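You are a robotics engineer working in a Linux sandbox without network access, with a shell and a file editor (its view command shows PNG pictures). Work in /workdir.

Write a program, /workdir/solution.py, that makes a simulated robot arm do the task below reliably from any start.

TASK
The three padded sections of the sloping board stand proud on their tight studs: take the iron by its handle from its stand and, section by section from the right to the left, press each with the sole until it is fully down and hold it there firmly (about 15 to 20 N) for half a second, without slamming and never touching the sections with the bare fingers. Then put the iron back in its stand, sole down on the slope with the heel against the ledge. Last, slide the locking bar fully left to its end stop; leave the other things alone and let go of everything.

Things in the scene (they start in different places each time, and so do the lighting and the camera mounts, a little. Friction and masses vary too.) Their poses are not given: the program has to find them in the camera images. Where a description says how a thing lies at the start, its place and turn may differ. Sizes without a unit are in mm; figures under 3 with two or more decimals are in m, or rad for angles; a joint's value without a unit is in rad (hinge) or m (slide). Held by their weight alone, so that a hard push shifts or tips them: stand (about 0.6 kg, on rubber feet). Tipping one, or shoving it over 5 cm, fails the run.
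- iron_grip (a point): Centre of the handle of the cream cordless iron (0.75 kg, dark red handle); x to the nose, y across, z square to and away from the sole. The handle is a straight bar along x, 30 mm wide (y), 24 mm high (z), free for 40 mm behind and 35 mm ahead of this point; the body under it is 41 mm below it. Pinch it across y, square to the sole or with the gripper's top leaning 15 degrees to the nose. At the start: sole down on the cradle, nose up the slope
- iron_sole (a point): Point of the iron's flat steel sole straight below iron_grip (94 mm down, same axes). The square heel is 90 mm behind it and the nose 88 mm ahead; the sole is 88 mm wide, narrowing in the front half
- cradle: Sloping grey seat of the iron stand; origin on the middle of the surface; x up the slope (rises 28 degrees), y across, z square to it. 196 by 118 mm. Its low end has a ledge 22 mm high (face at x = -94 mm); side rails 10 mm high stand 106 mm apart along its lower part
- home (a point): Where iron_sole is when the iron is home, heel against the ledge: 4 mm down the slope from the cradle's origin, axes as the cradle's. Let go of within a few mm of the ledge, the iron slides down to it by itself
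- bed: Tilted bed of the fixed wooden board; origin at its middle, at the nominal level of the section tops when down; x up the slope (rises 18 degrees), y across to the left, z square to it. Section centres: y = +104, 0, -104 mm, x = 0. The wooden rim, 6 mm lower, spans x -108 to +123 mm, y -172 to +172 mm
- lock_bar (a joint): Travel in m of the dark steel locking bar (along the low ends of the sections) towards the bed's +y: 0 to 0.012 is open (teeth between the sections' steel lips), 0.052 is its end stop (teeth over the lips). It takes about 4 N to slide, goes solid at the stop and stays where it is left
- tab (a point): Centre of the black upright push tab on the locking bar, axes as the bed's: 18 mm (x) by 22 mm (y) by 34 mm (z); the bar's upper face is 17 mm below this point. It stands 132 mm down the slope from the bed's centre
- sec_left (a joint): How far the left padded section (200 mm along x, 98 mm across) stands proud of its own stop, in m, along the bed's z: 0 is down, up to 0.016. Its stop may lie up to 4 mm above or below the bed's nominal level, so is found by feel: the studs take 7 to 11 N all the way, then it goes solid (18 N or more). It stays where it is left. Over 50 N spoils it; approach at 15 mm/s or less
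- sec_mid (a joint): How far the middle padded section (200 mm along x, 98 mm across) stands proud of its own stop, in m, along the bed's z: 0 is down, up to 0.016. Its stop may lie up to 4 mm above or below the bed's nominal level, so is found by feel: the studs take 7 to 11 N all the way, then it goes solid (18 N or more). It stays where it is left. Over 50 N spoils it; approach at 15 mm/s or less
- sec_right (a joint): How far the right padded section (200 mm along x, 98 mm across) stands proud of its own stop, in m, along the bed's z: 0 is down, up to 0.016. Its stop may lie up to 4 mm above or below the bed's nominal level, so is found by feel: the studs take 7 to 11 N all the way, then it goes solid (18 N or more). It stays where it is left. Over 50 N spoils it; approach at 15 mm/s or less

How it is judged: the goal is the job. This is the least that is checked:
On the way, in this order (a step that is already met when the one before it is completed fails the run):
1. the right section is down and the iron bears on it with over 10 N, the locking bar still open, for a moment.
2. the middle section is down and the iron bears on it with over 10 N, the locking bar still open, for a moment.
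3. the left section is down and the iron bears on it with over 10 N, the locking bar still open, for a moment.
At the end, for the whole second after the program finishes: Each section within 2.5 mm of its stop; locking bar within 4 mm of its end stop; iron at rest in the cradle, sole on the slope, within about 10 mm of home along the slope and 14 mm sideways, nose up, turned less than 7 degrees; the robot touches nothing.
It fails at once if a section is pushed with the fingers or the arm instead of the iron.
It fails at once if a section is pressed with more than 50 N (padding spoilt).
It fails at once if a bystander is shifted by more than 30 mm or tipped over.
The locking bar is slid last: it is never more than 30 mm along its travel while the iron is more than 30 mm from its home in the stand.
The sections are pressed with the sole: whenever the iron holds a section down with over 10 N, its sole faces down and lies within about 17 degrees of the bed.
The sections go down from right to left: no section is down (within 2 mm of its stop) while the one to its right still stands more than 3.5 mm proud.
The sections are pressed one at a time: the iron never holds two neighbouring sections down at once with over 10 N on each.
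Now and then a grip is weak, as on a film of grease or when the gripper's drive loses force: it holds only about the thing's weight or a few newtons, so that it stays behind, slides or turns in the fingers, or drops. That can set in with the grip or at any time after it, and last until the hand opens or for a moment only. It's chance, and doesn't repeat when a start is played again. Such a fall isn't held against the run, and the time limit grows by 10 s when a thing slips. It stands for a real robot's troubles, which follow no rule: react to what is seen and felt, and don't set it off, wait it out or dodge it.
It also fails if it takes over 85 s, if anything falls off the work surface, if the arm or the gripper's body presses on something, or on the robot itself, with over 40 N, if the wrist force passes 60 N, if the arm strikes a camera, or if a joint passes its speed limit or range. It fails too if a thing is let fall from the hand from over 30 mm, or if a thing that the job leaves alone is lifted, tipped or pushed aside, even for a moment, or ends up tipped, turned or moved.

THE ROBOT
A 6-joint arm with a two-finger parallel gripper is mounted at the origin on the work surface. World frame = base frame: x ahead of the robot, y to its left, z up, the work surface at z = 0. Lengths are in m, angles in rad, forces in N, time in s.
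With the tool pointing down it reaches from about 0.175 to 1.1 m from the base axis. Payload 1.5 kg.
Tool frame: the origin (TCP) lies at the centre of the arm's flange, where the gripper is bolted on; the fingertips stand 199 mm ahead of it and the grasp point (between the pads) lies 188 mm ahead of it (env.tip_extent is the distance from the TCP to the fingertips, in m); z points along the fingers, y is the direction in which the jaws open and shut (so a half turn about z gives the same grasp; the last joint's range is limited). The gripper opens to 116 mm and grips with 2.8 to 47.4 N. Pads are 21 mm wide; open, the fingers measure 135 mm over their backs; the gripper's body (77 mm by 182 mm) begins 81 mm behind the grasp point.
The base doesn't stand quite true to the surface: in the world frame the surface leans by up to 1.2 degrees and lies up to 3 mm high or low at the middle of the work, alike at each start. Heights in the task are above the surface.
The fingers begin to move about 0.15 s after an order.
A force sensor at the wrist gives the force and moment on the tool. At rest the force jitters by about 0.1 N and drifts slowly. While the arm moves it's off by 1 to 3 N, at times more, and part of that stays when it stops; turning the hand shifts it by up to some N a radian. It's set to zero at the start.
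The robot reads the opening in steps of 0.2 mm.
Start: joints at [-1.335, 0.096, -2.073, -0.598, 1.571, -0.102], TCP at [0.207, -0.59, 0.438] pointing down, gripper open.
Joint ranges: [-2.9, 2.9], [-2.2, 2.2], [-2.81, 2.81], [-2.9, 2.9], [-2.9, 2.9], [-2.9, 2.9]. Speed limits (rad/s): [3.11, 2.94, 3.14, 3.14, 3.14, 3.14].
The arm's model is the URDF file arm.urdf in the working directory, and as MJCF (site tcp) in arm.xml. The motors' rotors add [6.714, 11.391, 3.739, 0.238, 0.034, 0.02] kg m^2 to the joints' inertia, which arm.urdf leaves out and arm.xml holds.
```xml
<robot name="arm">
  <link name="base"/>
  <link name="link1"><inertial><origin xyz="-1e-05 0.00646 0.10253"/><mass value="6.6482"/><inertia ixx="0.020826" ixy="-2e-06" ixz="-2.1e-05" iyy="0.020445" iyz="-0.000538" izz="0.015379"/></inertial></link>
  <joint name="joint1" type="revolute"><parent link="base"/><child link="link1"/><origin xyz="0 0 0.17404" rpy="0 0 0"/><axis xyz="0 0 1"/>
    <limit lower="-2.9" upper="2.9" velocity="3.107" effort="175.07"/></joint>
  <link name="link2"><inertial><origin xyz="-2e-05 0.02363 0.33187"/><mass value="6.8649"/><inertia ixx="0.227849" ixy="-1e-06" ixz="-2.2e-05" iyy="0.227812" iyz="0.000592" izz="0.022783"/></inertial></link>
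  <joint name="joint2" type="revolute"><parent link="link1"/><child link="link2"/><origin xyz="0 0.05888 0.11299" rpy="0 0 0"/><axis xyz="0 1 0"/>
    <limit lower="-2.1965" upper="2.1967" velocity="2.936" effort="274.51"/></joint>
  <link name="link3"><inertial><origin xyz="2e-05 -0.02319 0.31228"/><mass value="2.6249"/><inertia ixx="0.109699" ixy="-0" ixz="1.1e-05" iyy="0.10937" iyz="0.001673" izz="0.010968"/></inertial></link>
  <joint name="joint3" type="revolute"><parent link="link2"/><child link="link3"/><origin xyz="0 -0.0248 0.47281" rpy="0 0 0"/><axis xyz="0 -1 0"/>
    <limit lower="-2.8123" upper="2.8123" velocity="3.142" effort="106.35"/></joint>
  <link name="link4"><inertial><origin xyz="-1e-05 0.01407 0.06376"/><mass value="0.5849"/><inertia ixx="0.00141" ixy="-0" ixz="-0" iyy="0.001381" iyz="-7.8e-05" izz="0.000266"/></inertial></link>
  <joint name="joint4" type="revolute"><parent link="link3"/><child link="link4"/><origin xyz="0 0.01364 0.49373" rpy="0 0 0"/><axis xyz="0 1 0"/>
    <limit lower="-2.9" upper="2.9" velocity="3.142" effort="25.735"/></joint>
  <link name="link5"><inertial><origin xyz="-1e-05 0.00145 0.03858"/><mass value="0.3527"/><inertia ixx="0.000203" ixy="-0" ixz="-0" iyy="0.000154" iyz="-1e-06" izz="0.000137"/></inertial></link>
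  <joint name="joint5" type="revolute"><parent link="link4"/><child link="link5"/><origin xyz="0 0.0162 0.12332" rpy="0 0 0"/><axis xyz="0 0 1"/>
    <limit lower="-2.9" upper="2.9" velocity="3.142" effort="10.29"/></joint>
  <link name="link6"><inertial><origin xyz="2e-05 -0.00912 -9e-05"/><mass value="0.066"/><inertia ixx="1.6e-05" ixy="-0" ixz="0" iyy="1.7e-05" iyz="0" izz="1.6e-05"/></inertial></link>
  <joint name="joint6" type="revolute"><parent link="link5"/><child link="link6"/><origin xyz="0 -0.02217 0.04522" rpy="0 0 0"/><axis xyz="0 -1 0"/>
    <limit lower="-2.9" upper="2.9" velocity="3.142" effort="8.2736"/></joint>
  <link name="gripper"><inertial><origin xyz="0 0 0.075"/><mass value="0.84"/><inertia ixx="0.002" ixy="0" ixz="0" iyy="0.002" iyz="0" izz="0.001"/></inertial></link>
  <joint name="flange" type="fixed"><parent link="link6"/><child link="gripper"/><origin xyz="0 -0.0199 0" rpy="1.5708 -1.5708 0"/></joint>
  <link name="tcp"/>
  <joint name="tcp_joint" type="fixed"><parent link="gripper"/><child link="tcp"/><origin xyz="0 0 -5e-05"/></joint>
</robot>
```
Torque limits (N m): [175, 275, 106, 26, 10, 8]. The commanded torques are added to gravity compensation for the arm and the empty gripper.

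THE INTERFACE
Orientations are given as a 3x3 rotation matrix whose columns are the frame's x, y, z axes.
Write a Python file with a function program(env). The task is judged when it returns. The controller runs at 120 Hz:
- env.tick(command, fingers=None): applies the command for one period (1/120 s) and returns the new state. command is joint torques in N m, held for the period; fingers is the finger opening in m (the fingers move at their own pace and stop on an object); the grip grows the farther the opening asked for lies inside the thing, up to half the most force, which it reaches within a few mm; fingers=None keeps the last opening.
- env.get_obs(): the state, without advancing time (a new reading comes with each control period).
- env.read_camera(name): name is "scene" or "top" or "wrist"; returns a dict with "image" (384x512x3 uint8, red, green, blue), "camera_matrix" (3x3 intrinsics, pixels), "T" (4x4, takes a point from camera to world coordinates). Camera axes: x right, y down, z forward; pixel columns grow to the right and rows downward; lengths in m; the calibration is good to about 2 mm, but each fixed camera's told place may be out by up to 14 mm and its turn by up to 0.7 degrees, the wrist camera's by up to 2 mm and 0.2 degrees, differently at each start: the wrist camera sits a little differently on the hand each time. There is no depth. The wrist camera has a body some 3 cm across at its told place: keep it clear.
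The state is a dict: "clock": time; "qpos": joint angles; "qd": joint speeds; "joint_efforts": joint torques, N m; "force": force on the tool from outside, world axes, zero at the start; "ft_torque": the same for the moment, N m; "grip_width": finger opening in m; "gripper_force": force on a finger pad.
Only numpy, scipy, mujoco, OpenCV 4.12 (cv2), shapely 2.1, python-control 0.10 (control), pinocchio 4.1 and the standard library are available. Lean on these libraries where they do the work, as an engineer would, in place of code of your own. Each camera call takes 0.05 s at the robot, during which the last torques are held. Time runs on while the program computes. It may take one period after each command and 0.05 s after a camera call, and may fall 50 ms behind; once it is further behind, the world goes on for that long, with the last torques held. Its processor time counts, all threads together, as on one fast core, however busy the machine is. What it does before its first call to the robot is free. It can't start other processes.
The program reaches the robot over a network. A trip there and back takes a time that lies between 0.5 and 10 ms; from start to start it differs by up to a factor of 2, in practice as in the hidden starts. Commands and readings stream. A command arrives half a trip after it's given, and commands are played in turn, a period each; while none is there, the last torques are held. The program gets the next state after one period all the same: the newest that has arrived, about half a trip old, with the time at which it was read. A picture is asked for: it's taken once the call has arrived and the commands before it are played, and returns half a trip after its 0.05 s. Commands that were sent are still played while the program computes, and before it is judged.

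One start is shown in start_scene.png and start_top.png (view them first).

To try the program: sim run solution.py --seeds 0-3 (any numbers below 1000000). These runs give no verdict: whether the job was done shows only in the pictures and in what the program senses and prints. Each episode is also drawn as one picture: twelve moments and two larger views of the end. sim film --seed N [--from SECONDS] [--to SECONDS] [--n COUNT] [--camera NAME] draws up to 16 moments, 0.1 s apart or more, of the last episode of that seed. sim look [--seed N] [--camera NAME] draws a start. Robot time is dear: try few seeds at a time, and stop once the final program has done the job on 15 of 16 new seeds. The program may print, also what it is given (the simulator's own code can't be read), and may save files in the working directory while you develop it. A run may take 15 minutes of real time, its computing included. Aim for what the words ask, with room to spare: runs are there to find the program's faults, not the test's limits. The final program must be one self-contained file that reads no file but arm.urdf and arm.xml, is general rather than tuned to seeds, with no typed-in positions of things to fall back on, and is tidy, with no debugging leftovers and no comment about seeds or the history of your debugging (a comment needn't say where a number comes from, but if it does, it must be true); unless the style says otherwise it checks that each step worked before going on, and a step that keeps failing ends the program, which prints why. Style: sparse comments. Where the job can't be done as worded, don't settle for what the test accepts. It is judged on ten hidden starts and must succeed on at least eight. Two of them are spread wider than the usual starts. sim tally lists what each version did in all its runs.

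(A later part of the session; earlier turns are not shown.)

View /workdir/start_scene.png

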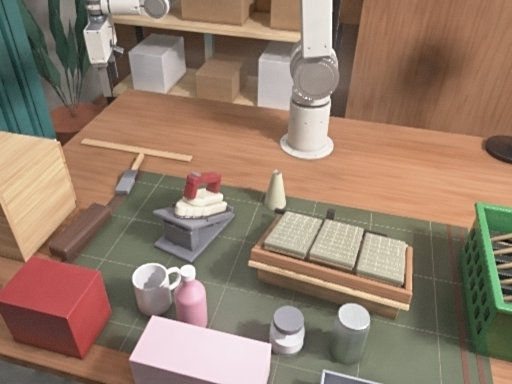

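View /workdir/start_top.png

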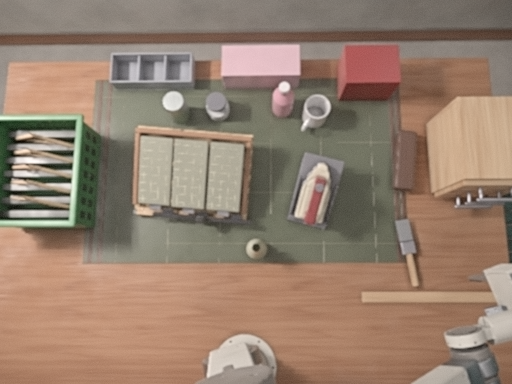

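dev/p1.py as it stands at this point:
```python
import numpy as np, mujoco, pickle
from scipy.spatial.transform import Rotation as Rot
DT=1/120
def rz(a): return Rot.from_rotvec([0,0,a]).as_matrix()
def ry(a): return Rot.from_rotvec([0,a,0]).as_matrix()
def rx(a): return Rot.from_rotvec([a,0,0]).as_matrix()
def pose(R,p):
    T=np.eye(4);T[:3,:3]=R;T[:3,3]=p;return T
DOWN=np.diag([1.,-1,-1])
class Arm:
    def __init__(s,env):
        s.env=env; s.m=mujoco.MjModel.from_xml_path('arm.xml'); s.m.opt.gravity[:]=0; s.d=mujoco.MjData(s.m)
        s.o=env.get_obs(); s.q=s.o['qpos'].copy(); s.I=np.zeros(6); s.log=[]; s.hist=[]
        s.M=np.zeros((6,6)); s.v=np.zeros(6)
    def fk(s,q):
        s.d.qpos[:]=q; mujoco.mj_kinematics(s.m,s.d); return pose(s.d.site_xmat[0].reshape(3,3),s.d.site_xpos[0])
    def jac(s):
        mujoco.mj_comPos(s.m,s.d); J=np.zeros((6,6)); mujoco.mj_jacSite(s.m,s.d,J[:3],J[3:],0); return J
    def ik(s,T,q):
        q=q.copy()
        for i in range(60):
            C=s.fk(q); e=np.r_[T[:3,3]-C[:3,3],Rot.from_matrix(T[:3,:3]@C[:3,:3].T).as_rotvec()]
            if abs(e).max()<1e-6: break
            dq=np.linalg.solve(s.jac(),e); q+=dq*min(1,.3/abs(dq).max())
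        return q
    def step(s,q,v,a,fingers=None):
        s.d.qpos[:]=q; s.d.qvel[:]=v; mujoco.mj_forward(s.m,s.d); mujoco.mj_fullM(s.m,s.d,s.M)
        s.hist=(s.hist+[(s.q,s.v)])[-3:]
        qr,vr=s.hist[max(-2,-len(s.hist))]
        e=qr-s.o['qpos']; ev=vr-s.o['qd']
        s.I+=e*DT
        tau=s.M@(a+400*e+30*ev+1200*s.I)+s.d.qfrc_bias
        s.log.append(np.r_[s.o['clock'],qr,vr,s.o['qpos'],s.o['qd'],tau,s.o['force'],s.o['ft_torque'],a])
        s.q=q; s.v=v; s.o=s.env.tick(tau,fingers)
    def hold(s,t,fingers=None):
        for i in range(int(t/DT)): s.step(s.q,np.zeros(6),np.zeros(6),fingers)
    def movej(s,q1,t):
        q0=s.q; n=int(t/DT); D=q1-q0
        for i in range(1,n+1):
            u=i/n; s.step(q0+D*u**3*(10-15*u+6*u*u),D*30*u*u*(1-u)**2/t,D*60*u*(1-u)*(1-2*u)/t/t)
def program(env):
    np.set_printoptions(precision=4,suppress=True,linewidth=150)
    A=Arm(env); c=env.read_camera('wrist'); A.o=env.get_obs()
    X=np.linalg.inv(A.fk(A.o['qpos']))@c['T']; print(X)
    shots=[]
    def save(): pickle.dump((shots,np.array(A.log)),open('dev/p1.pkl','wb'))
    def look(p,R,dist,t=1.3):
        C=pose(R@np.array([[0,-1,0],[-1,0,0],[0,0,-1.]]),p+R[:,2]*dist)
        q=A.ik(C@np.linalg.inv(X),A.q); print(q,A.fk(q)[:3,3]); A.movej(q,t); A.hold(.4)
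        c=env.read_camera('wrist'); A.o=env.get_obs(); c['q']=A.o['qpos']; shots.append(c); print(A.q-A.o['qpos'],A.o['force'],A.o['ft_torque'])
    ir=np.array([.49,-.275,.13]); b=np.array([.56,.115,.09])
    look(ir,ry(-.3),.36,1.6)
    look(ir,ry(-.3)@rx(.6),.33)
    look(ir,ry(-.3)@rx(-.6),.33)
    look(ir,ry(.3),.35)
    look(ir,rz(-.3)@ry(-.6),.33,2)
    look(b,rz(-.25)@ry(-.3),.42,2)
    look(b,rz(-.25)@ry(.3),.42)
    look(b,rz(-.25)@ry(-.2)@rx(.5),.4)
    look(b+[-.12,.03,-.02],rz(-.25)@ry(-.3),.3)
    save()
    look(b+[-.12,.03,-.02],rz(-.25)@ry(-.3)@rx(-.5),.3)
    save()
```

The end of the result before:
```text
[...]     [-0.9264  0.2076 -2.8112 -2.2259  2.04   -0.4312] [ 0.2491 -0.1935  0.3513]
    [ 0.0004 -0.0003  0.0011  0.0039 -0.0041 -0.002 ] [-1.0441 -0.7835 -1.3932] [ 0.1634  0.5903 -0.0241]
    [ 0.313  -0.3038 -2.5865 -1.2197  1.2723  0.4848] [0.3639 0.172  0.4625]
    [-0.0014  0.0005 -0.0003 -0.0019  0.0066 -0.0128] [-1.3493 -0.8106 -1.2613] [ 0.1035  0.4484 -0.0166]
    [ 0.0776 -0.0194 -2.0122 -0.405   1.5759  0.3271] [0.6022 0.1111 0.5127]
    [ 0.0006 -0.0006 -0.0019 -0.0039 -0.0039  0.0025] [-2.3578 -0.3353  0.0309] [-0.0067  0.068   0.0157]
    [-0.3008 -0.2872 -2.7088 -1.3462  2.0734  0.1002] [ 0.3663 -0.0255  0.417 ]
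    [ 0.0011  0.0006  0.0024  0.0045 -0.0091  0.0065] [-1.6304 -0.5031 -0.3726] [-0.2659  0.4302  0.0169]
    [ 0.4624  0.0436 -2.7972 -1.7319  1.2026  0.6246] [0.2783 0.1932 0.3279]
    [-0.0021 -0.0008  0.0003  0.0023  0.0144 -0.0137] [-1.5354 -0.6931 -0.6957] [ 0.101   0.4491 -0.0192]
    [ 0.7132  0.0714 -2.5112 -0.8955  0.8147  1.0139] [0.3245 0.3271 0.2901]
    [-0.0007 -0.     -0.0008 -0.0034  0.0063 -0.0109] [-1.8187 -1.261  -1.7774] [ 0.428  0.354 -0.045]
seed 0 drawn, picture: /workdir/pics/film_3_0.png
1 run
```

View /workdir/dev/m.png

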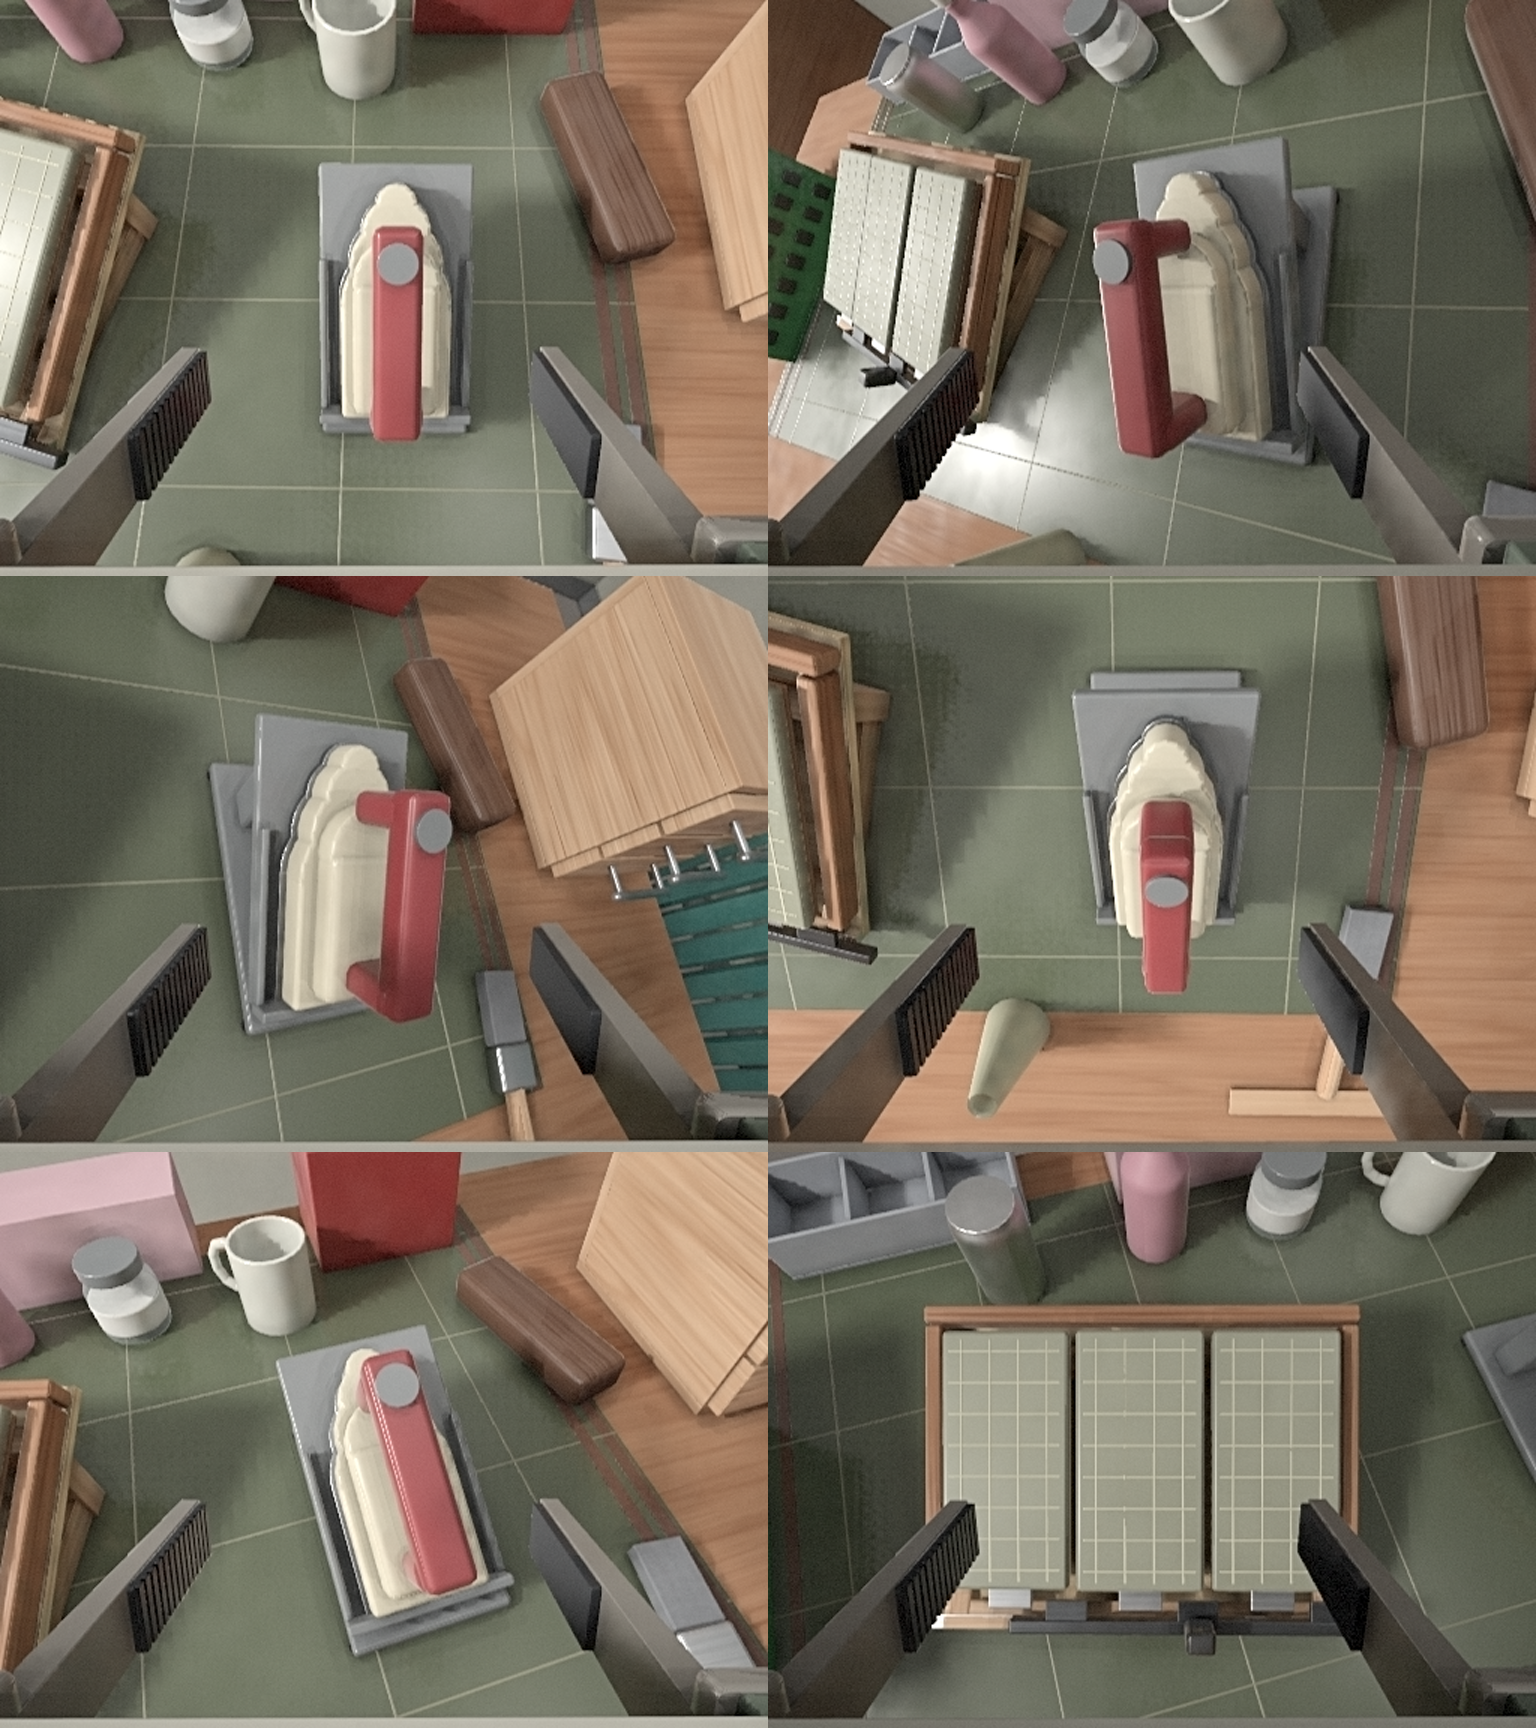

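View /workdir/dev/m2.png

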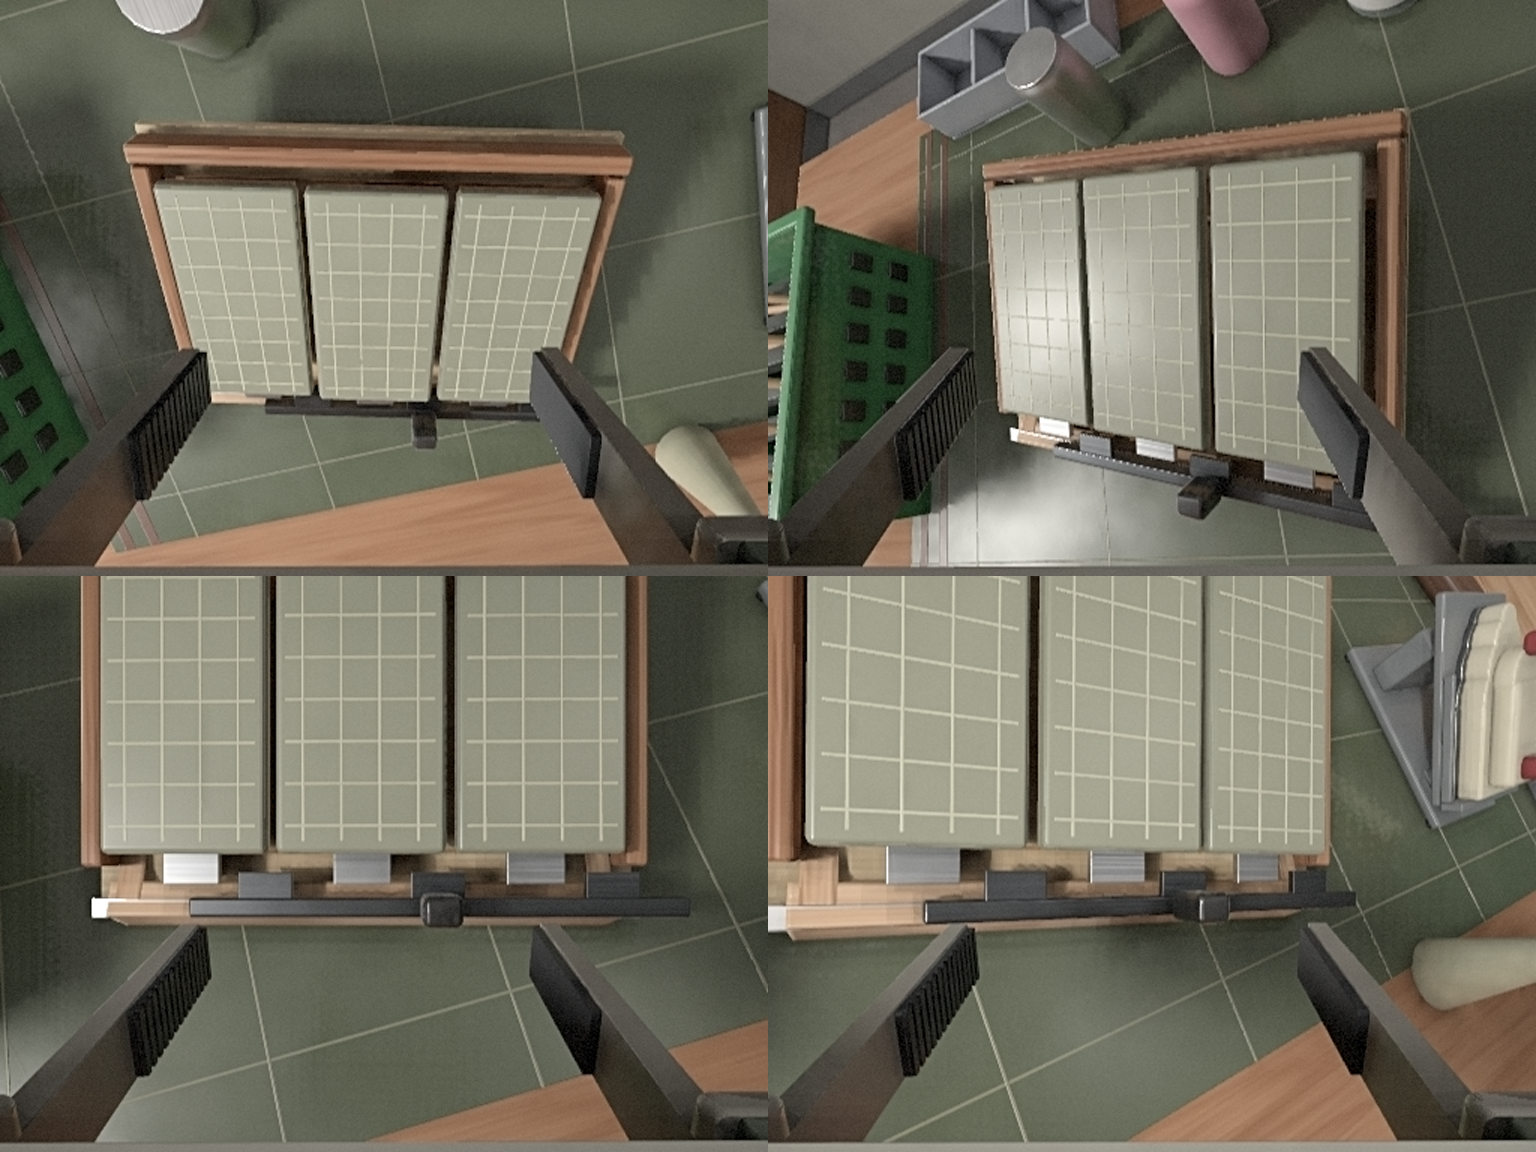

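```bash
cd /workdir; cat > dev/fr.py <<'E'
import numpy as np,pickle,mujoco,cv2
from scipy.signal import savgol_filter
np.set_printoptions(precision=4,suppress=True,linewidth=150)
S,L=pickle.load(open('dev/p1.pkl','rb'))
t=L[:,0];qr=L[:,1:7];vr=L[:,7:13];q=L[:,13:19];v=L[:,19:25];tau=L[:,25:31];F=L[:,31:34]
m=mujoco.MjModel.from_xml_path('arm.xml');m.opt.gravity[:]=0;d=mujoco.MjData(m)
a=savgol_filter(v,7,2,deriv=1,delta=1/120,axis=0)
ID=[]
for i in range(len(t)):
    d.qpos[:]=q[i];d.qvel[:]=v[i];d.qacc[:]=a[i];mujoco.mj_inverse(m,d);ID.append(d.qfrc_inverse.copy())
ID=np.array(ID)
for lag in (1,2,3):
  T=np.roll(tau,lag,0)
  print('lag',lag)
  for j in range(6):
    k=abs(v[:,j])>.03
    A=np.c_[np.sign(v[k,j]),v[k,j],ID[k,j],np.ones(k.sum())]
    x=np.linalg.lstsq(A,T[k,j],rcond=None)[0];print(j,x,np.std(A@x-T[k,j]))
def plot(rows,fn,W=1500,H=170):
    im=np.full((H*len(rows),W,3),255,np.uint8)
    for r,(x,ys,name) in enumerate(rows):
        ys=np.atleast_2d(ys);lo,hi=ys.min(),ys.max()+1e-9
        z=int(r*H+H-5-(0-lo)/(hi-lo)*(H-10))
        if lo<0<hi: cv2.line(im,(0,z),(W,z),(200,200,200))
        for y,c in zip(ys,[(0,0,255),(0,150,0),(255,0,0),(0,0,0),(200,0,200),(0,180,200)]):
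            cv2.polylines(im,[np.c_[(x-x.min())/np.ptp(x)*W,r*H+H-5-(y-lo)/(hi-lo)*(H-10)].astype(np.int32)],False,c)
        cv2.putText(im,f'{name} {lo:.4f}..{hi:.4f}  t {x.min():.1f}..{x.max():.1f}',(5,r*H+15),0,.5,(0,0,0));cv2.line(im,(0,r*H),(W,r*H),(0,0,0))
    cv2.imwrite(fn,im)
plot([(t,(np.roll(tau,2,0)-ID)[:,j],f'res{j}') for j in range(6)]+[(t,(qr-q).T,'err'),(t,v.T,'v'),(t,F.T,'F')],'dev/m.png')
E
python dev/fr.py; sed -n '/^def plot/,/imwrite/p' dev/fr.py | sed '1i import numpy as np,cv2' > dev/pl.py
```

View /workdir/dev/m.png

```text
lag 1
0 [ 9.5889  8.2769  0.9905 -0.0295] 0.11695121944761266
1 [14.1424 13.6136  0.9942  0.0333] 0.4021403103483162
2 [7.0657 6.8939 0.9949 0.0059] 0.23820321545009526
3 [ 1.7097  0.5819  0.9903 -0.0001] 0.013487647439499434
4 [ 0.5811  0.4078  1.0249 -0.0013] 0.007576533745092023
5 [0.4884 0.3283 1.0688 0.    ] 0.004226139544679864
lag 2
0 [ 9.422   8.9314  0.9816 -0.1143] 0.24668424896745522
1 [13.9457 14.8573  0.9879  0.0627] 0.4536480296189282
2 [6.9377 7.3658 0.983  0.0155] 0.2499563287580221
3 [1.6911 0.609  0.9682 0.0014] 0.03746809853156163
4 [ 0.581   0.4107  0.9466 -0.0013] 0.007742299571101384
5 [ 0.4886  0.3298  0.9605 -0.0002] 0.004361374540184734
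lag 3
0 [ 9.2438  9.6042  0.9706 -0.2049] 0.42350307829012845
1 [13.7331 16.1425  0.9792  0.0962] 0.5562874701343203
2 [6.8022 7.8477 0.9686 0.0256] 0.3130921025268071
3 [1.6688 0.6387 0.9408 0.0031] 0.07161631836873163
4 [ 0.5798  0.4152  0.8482 -0.0009] 0.011738902914999128
5 [ 0.4884  0.3319  0.8306 -0.0004] 0.0060985078703284425
```

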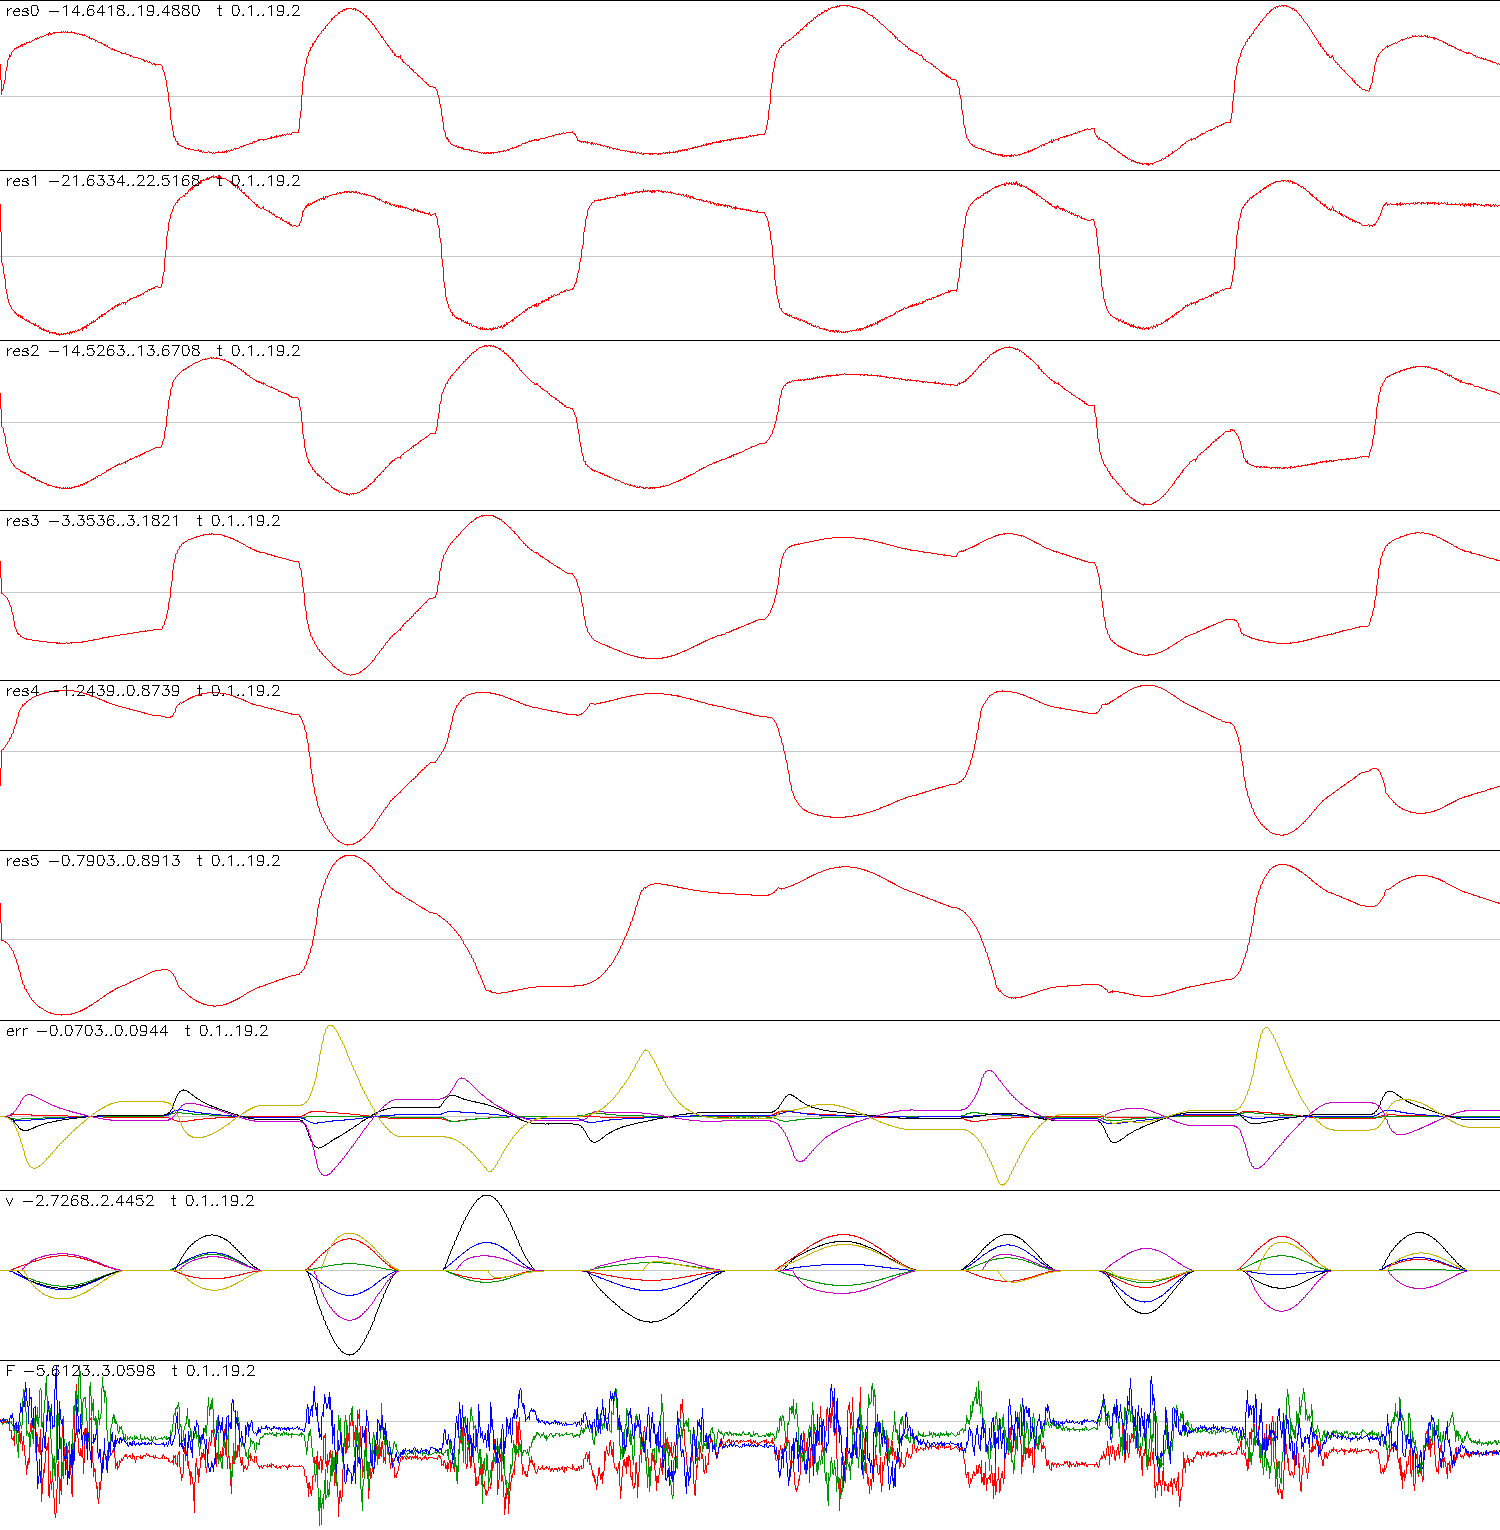

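```bash
cd /workdir; cat > dev/g1.py <<'E'
import numpy as np,pickle,cv2,shapely
from scipy.optimize import least_squares
from scipy.spatial.transform import Rotation as Rot
np.set_printoptions(precision=4,suppress=True,linewidth=150)
S,L=pickle.load(open('dev/p1.pkl','rb'))
def red(im):
    f=im.astype(np.float32)+4;R,G,B=f[...,0],f[...,1],f[...,2]
    return (R-G-1.5*np.maximum(G-B,0))/(R+G)
rows=[]
for s in S[:5]:
    im=s['image'][70:320,150:370]
    r=np.clip(red(im)*600,0,255).astype(np.uint8)
    rows.append(np.vstack([im[...,::-1],cv2.cvtColor(r,8)]))
cv2.imwrite('dev/m.png',cv2.resize(np.hstack(rows[:3]),None,fx=3,fy=3,interpolation=cv2.INTER_CUBIC))
im=S[0]['image'];print(im[230,265],im[230,240],im[130,230],im[175,265],im[110,400],im[5,320],im[20,50],im[200,480],S[1]['image'][230,255])
E
python dev/g1.py
```

View /workdir/dev/m.png

```text
[183 100 101] [236 226 202] [164 166 165] [157 159 158] [139 111  97] [125  57  53] [121  90  89] [129  93  68] [80 36 34]
```

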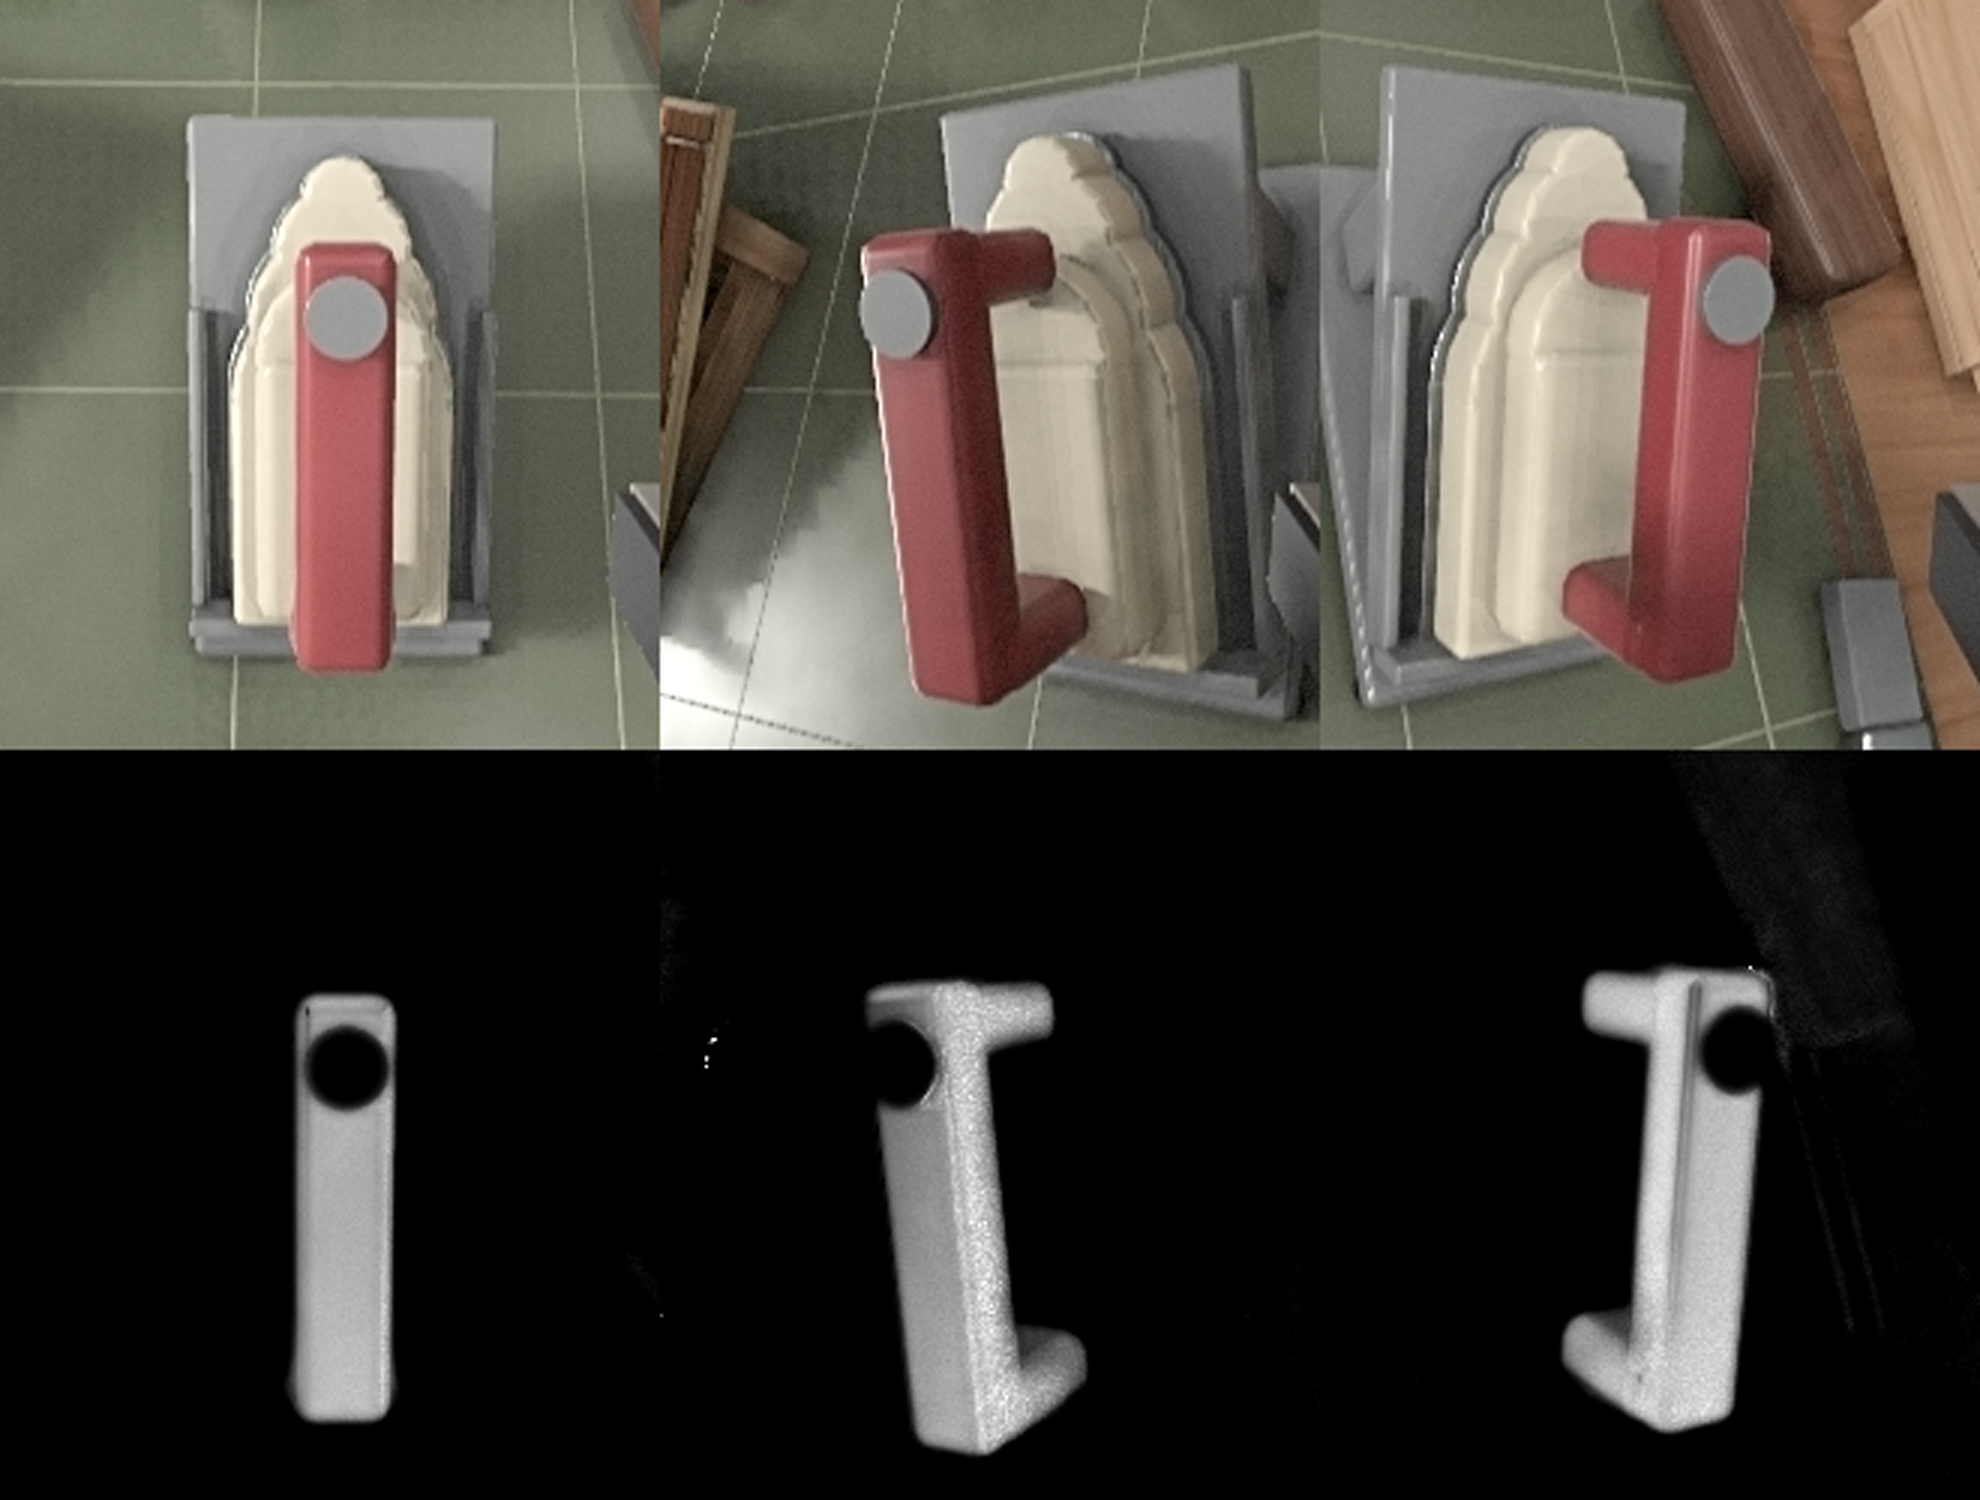

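```bash
cd /workdir; cat > dev/g2.py <<'E'
exec(open('dev/g1.py').read().split('rows=[]')[0])
import itertools
def tri(obs):
    A=np.zeros((3,3));b=np.zeros(3)
    for i,u,v in obs:
        T=S[i]['T'];r=T[:3,:3]@np.linalg.solve(S[i]['camera_matrix'],[u,v,1]);r/=np.linalg.norm(r);P=np.eye(3)-np.outer(r,r);A+=P;b+=P@T[:3,3]
    return np.linalg.solve(A,b)
def c(i,X,Y): return (i,(X-1)/3+150-220*i,(Y-1)/3+70)
pts=dict(dial=tri([c(0,347,318),c(1,897,314),c(2,1738,301)]),cl=tri([c(0,190,117),c(1,943,117),c(2,1390,68)]),cr=tri([c(0,495,118),c(1,1241,64),c(2,1684,102)]),
 nose=tri([c(0,342,156),c(1,1035,137),c(2,1590,128)]),heelL=tri([c(0,236,623),c(2,1455,657)]),heelR=tri([c(0,446,625),c(1,1197,669)]),
 ledgeL=tri([c(0,194,638),c(2,1392,677)]),ledgeR=tri([c(0,487,640),c(1,1256,696)]),railL=tri([c(0,200,311),c(2,1413,297)]),railR=tri([c(0,488,314),c(1,1236,297)]))
print(pts)
def proj(s,P):
    T=s['T'];c=(P-T[:3,3])@T[:3,:3];K=s['camera_matrix'];return c[...,:2]/c[...,2:]*K[0,0]+K[:2,2],c[...,2]
def mk(x):
    T=np.eye(4);T[:3,:3]=Rot.from_euler('ZYX',x[3:6]).as_matrix();T[:3,3]=x[:3];return T
def sil(s,T,g):
    x0,x1,r,r2,px0,px1,pw,fx0,fx1,fw,dx,dz,dr,zb,zf=g
    out=[]
    for b,rr in [([(x0,x1),(-.015,.015),(-.012,.012)],r),([(px0,px1),(-pw,pw),(zb,.005)],r2),([(fx0,fx1),(-fw,fw),(zf,.005)],r2)]:
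        P=np.array(list(itertools.product(*[(a+rr,bb-rr) for a,bb in b])))@T[:3,:3].T+T[:3,3]
        u,z=proj(s,P);out.append(shapely.multipoints(u).convex_hull.buffer(rr*s['camera_matrix'][0,0]/z.mean(),quad_segs=3))
    a=np.linspace(0,2*np.pi,24,endpoint=False)
    P=np.vstack([np.c_[dx+dr*np.cos(a),dr*np.sin(a),a*0+z] for z in (.012,dz)])@T[:3,:3].T+T[:3,3]
    return shapely.union_all(out).difference(shapely.multipoints(proj(s,P)[0]).convex_hull)
E=[]
for s in S[:5]:
    r=cv2.resize(red(s['image']),None,fx=3,fy=3,interpolation=cv2.INTER_LINEAR)
    m=(r>.12).astype(np.uint8);n,lab=cv2.connectedComponents(m)
    u=proj(s,pts['dial']+[-.035,0,-.025])[0]*3+1
    cs,_=cv2.findContours((lab==lab[int(u[1]),int(u[0])]).astype(np.uint8),cv2.RETR_LIST,cv2.CHAIN_APPROX_NONE)
    E.append((np.vstack(cs)[::6,0]-1)/3)
def res(x):
    T=mk(x);g=np.r_[x[6:]];o=[]
    for s,e in zip(S,E):
        p=sil(s,T,g);d=shapely.distance(shapely.points(e),p.boundary);o.append(np.where(shapely.contains_xy(p,*e.T),-d,d)+.15)
    return np.r_[np.concatenate(o),(x[10+1]+.04)*1e3]
x0=np.r_[pts['dial']-[.025,0,.03],0,-.49,0,-.065,.06,.004,.005,-.062,-.04,.013,.035,.055,.013,.035,.015,.012,-.043,-.043]
r=least_squares(res,x0,loss='soft_l1',f_scale=.5,x_scale=np.r_[[.001]*3,[.01]*3,[.001]*15],max_nfev=40)
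print(r.x[:6],np.degrees(r.x[3:6]),r.x[6:]*1e3,np.std(r.fun));T=mk(r.x)
for k,p in pts.items(): print(k,(p-T[:3,3])@T[:3,:3]*1e3)
o=[]
for s in S[:5]:
    im=cv2.resize(s['image'][...,::-1],None,fx=3,fy=3,interpolation=cv2.INTER_CUBIC)
    for l in shapely.get_parts(sil(s,T,r.x[6:]).boundary): cv2.polylines(im,[(shapely.get_coordinates(l)*3+1).round().astype(np.int32)],False,(0,255,0))
    P=np.array([[-.094,-.059,-.094],[.102,-.059,-.094],[.102,.059,-.094],[-.094,.059,-.094]])@T[:3,:3].T+T[:3,3]
    cv2.polylines(im,[(proj(s,P)[0]*3+1).round().astype(np.int32)],True,(255,0,0))
    o.append(im[150:1000,480:1080])
cv2.imwrite('dev/m.png',np.vstack([np.hstack(o[:3]),np.hstack(o[3:]+[o[0]*0])]))
E
time python dev/g2.py
```

View /workdir/dev/m.png

```text
{'dial': array([ 0.4892, -0.2809,  0.1814]), 'cl': array([ 0.594 , -0.2227,  0.1112]), 'cr': array([ 0.5953, -0.3384,  0.1132]), 'nose': array([ 0.568 , -0.2799,  0.1317]), 'heelL': array([ 0.4123, -0.2429,  0.048 ]), 'heelR': array([ 0.4133, -0.3234,  0.0507]), 'ledgeL': array([ 0.4086, -0.2256,  0.0341]), 'ledgeR': array([ 0.4084, -0.3403,  0.0416]), 'railL': array([ 0.5239, -0.2278,  0.091 ]), 'railR': array([ 0.5257, -0.3371,  0.0903])}
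[ 0.4418 -0.2816  0.1408  0.0145 -0.4918 -0.0249] [  0.829  -28.1761  -1.4275] [-52.7148  81.8354   8.2287   7.1128 -55.3385 -40.      10.4362  60.5051  77.2601  15.1683  61.0449  14.5606  12.2858 -57.2228 -48.3455] 1.2311563005128543
dial [61.0036 -0.337  13.3886]
cl [120.9599  59.1289 -96.9797]
cr [121.5797 -56.601  -97.8785]
nose [106.9555   1.5924 -67.6303]
heelL [-69.3122  40.8536 -67.1426]
heelR [-68.1622 -39.6912 -66.6806]
ledgeL [-78.9019  58.4246 -77.333 ]
ledgeR [-77.0086 -56.4474 -72.7704]
railL [ 49.5361  54.6193 -81.7534]
railR [ 49.4464 -54.5442 -85.216 ]

real	0m1.996s
user	0m6.664s
sys	0m0.120s
```

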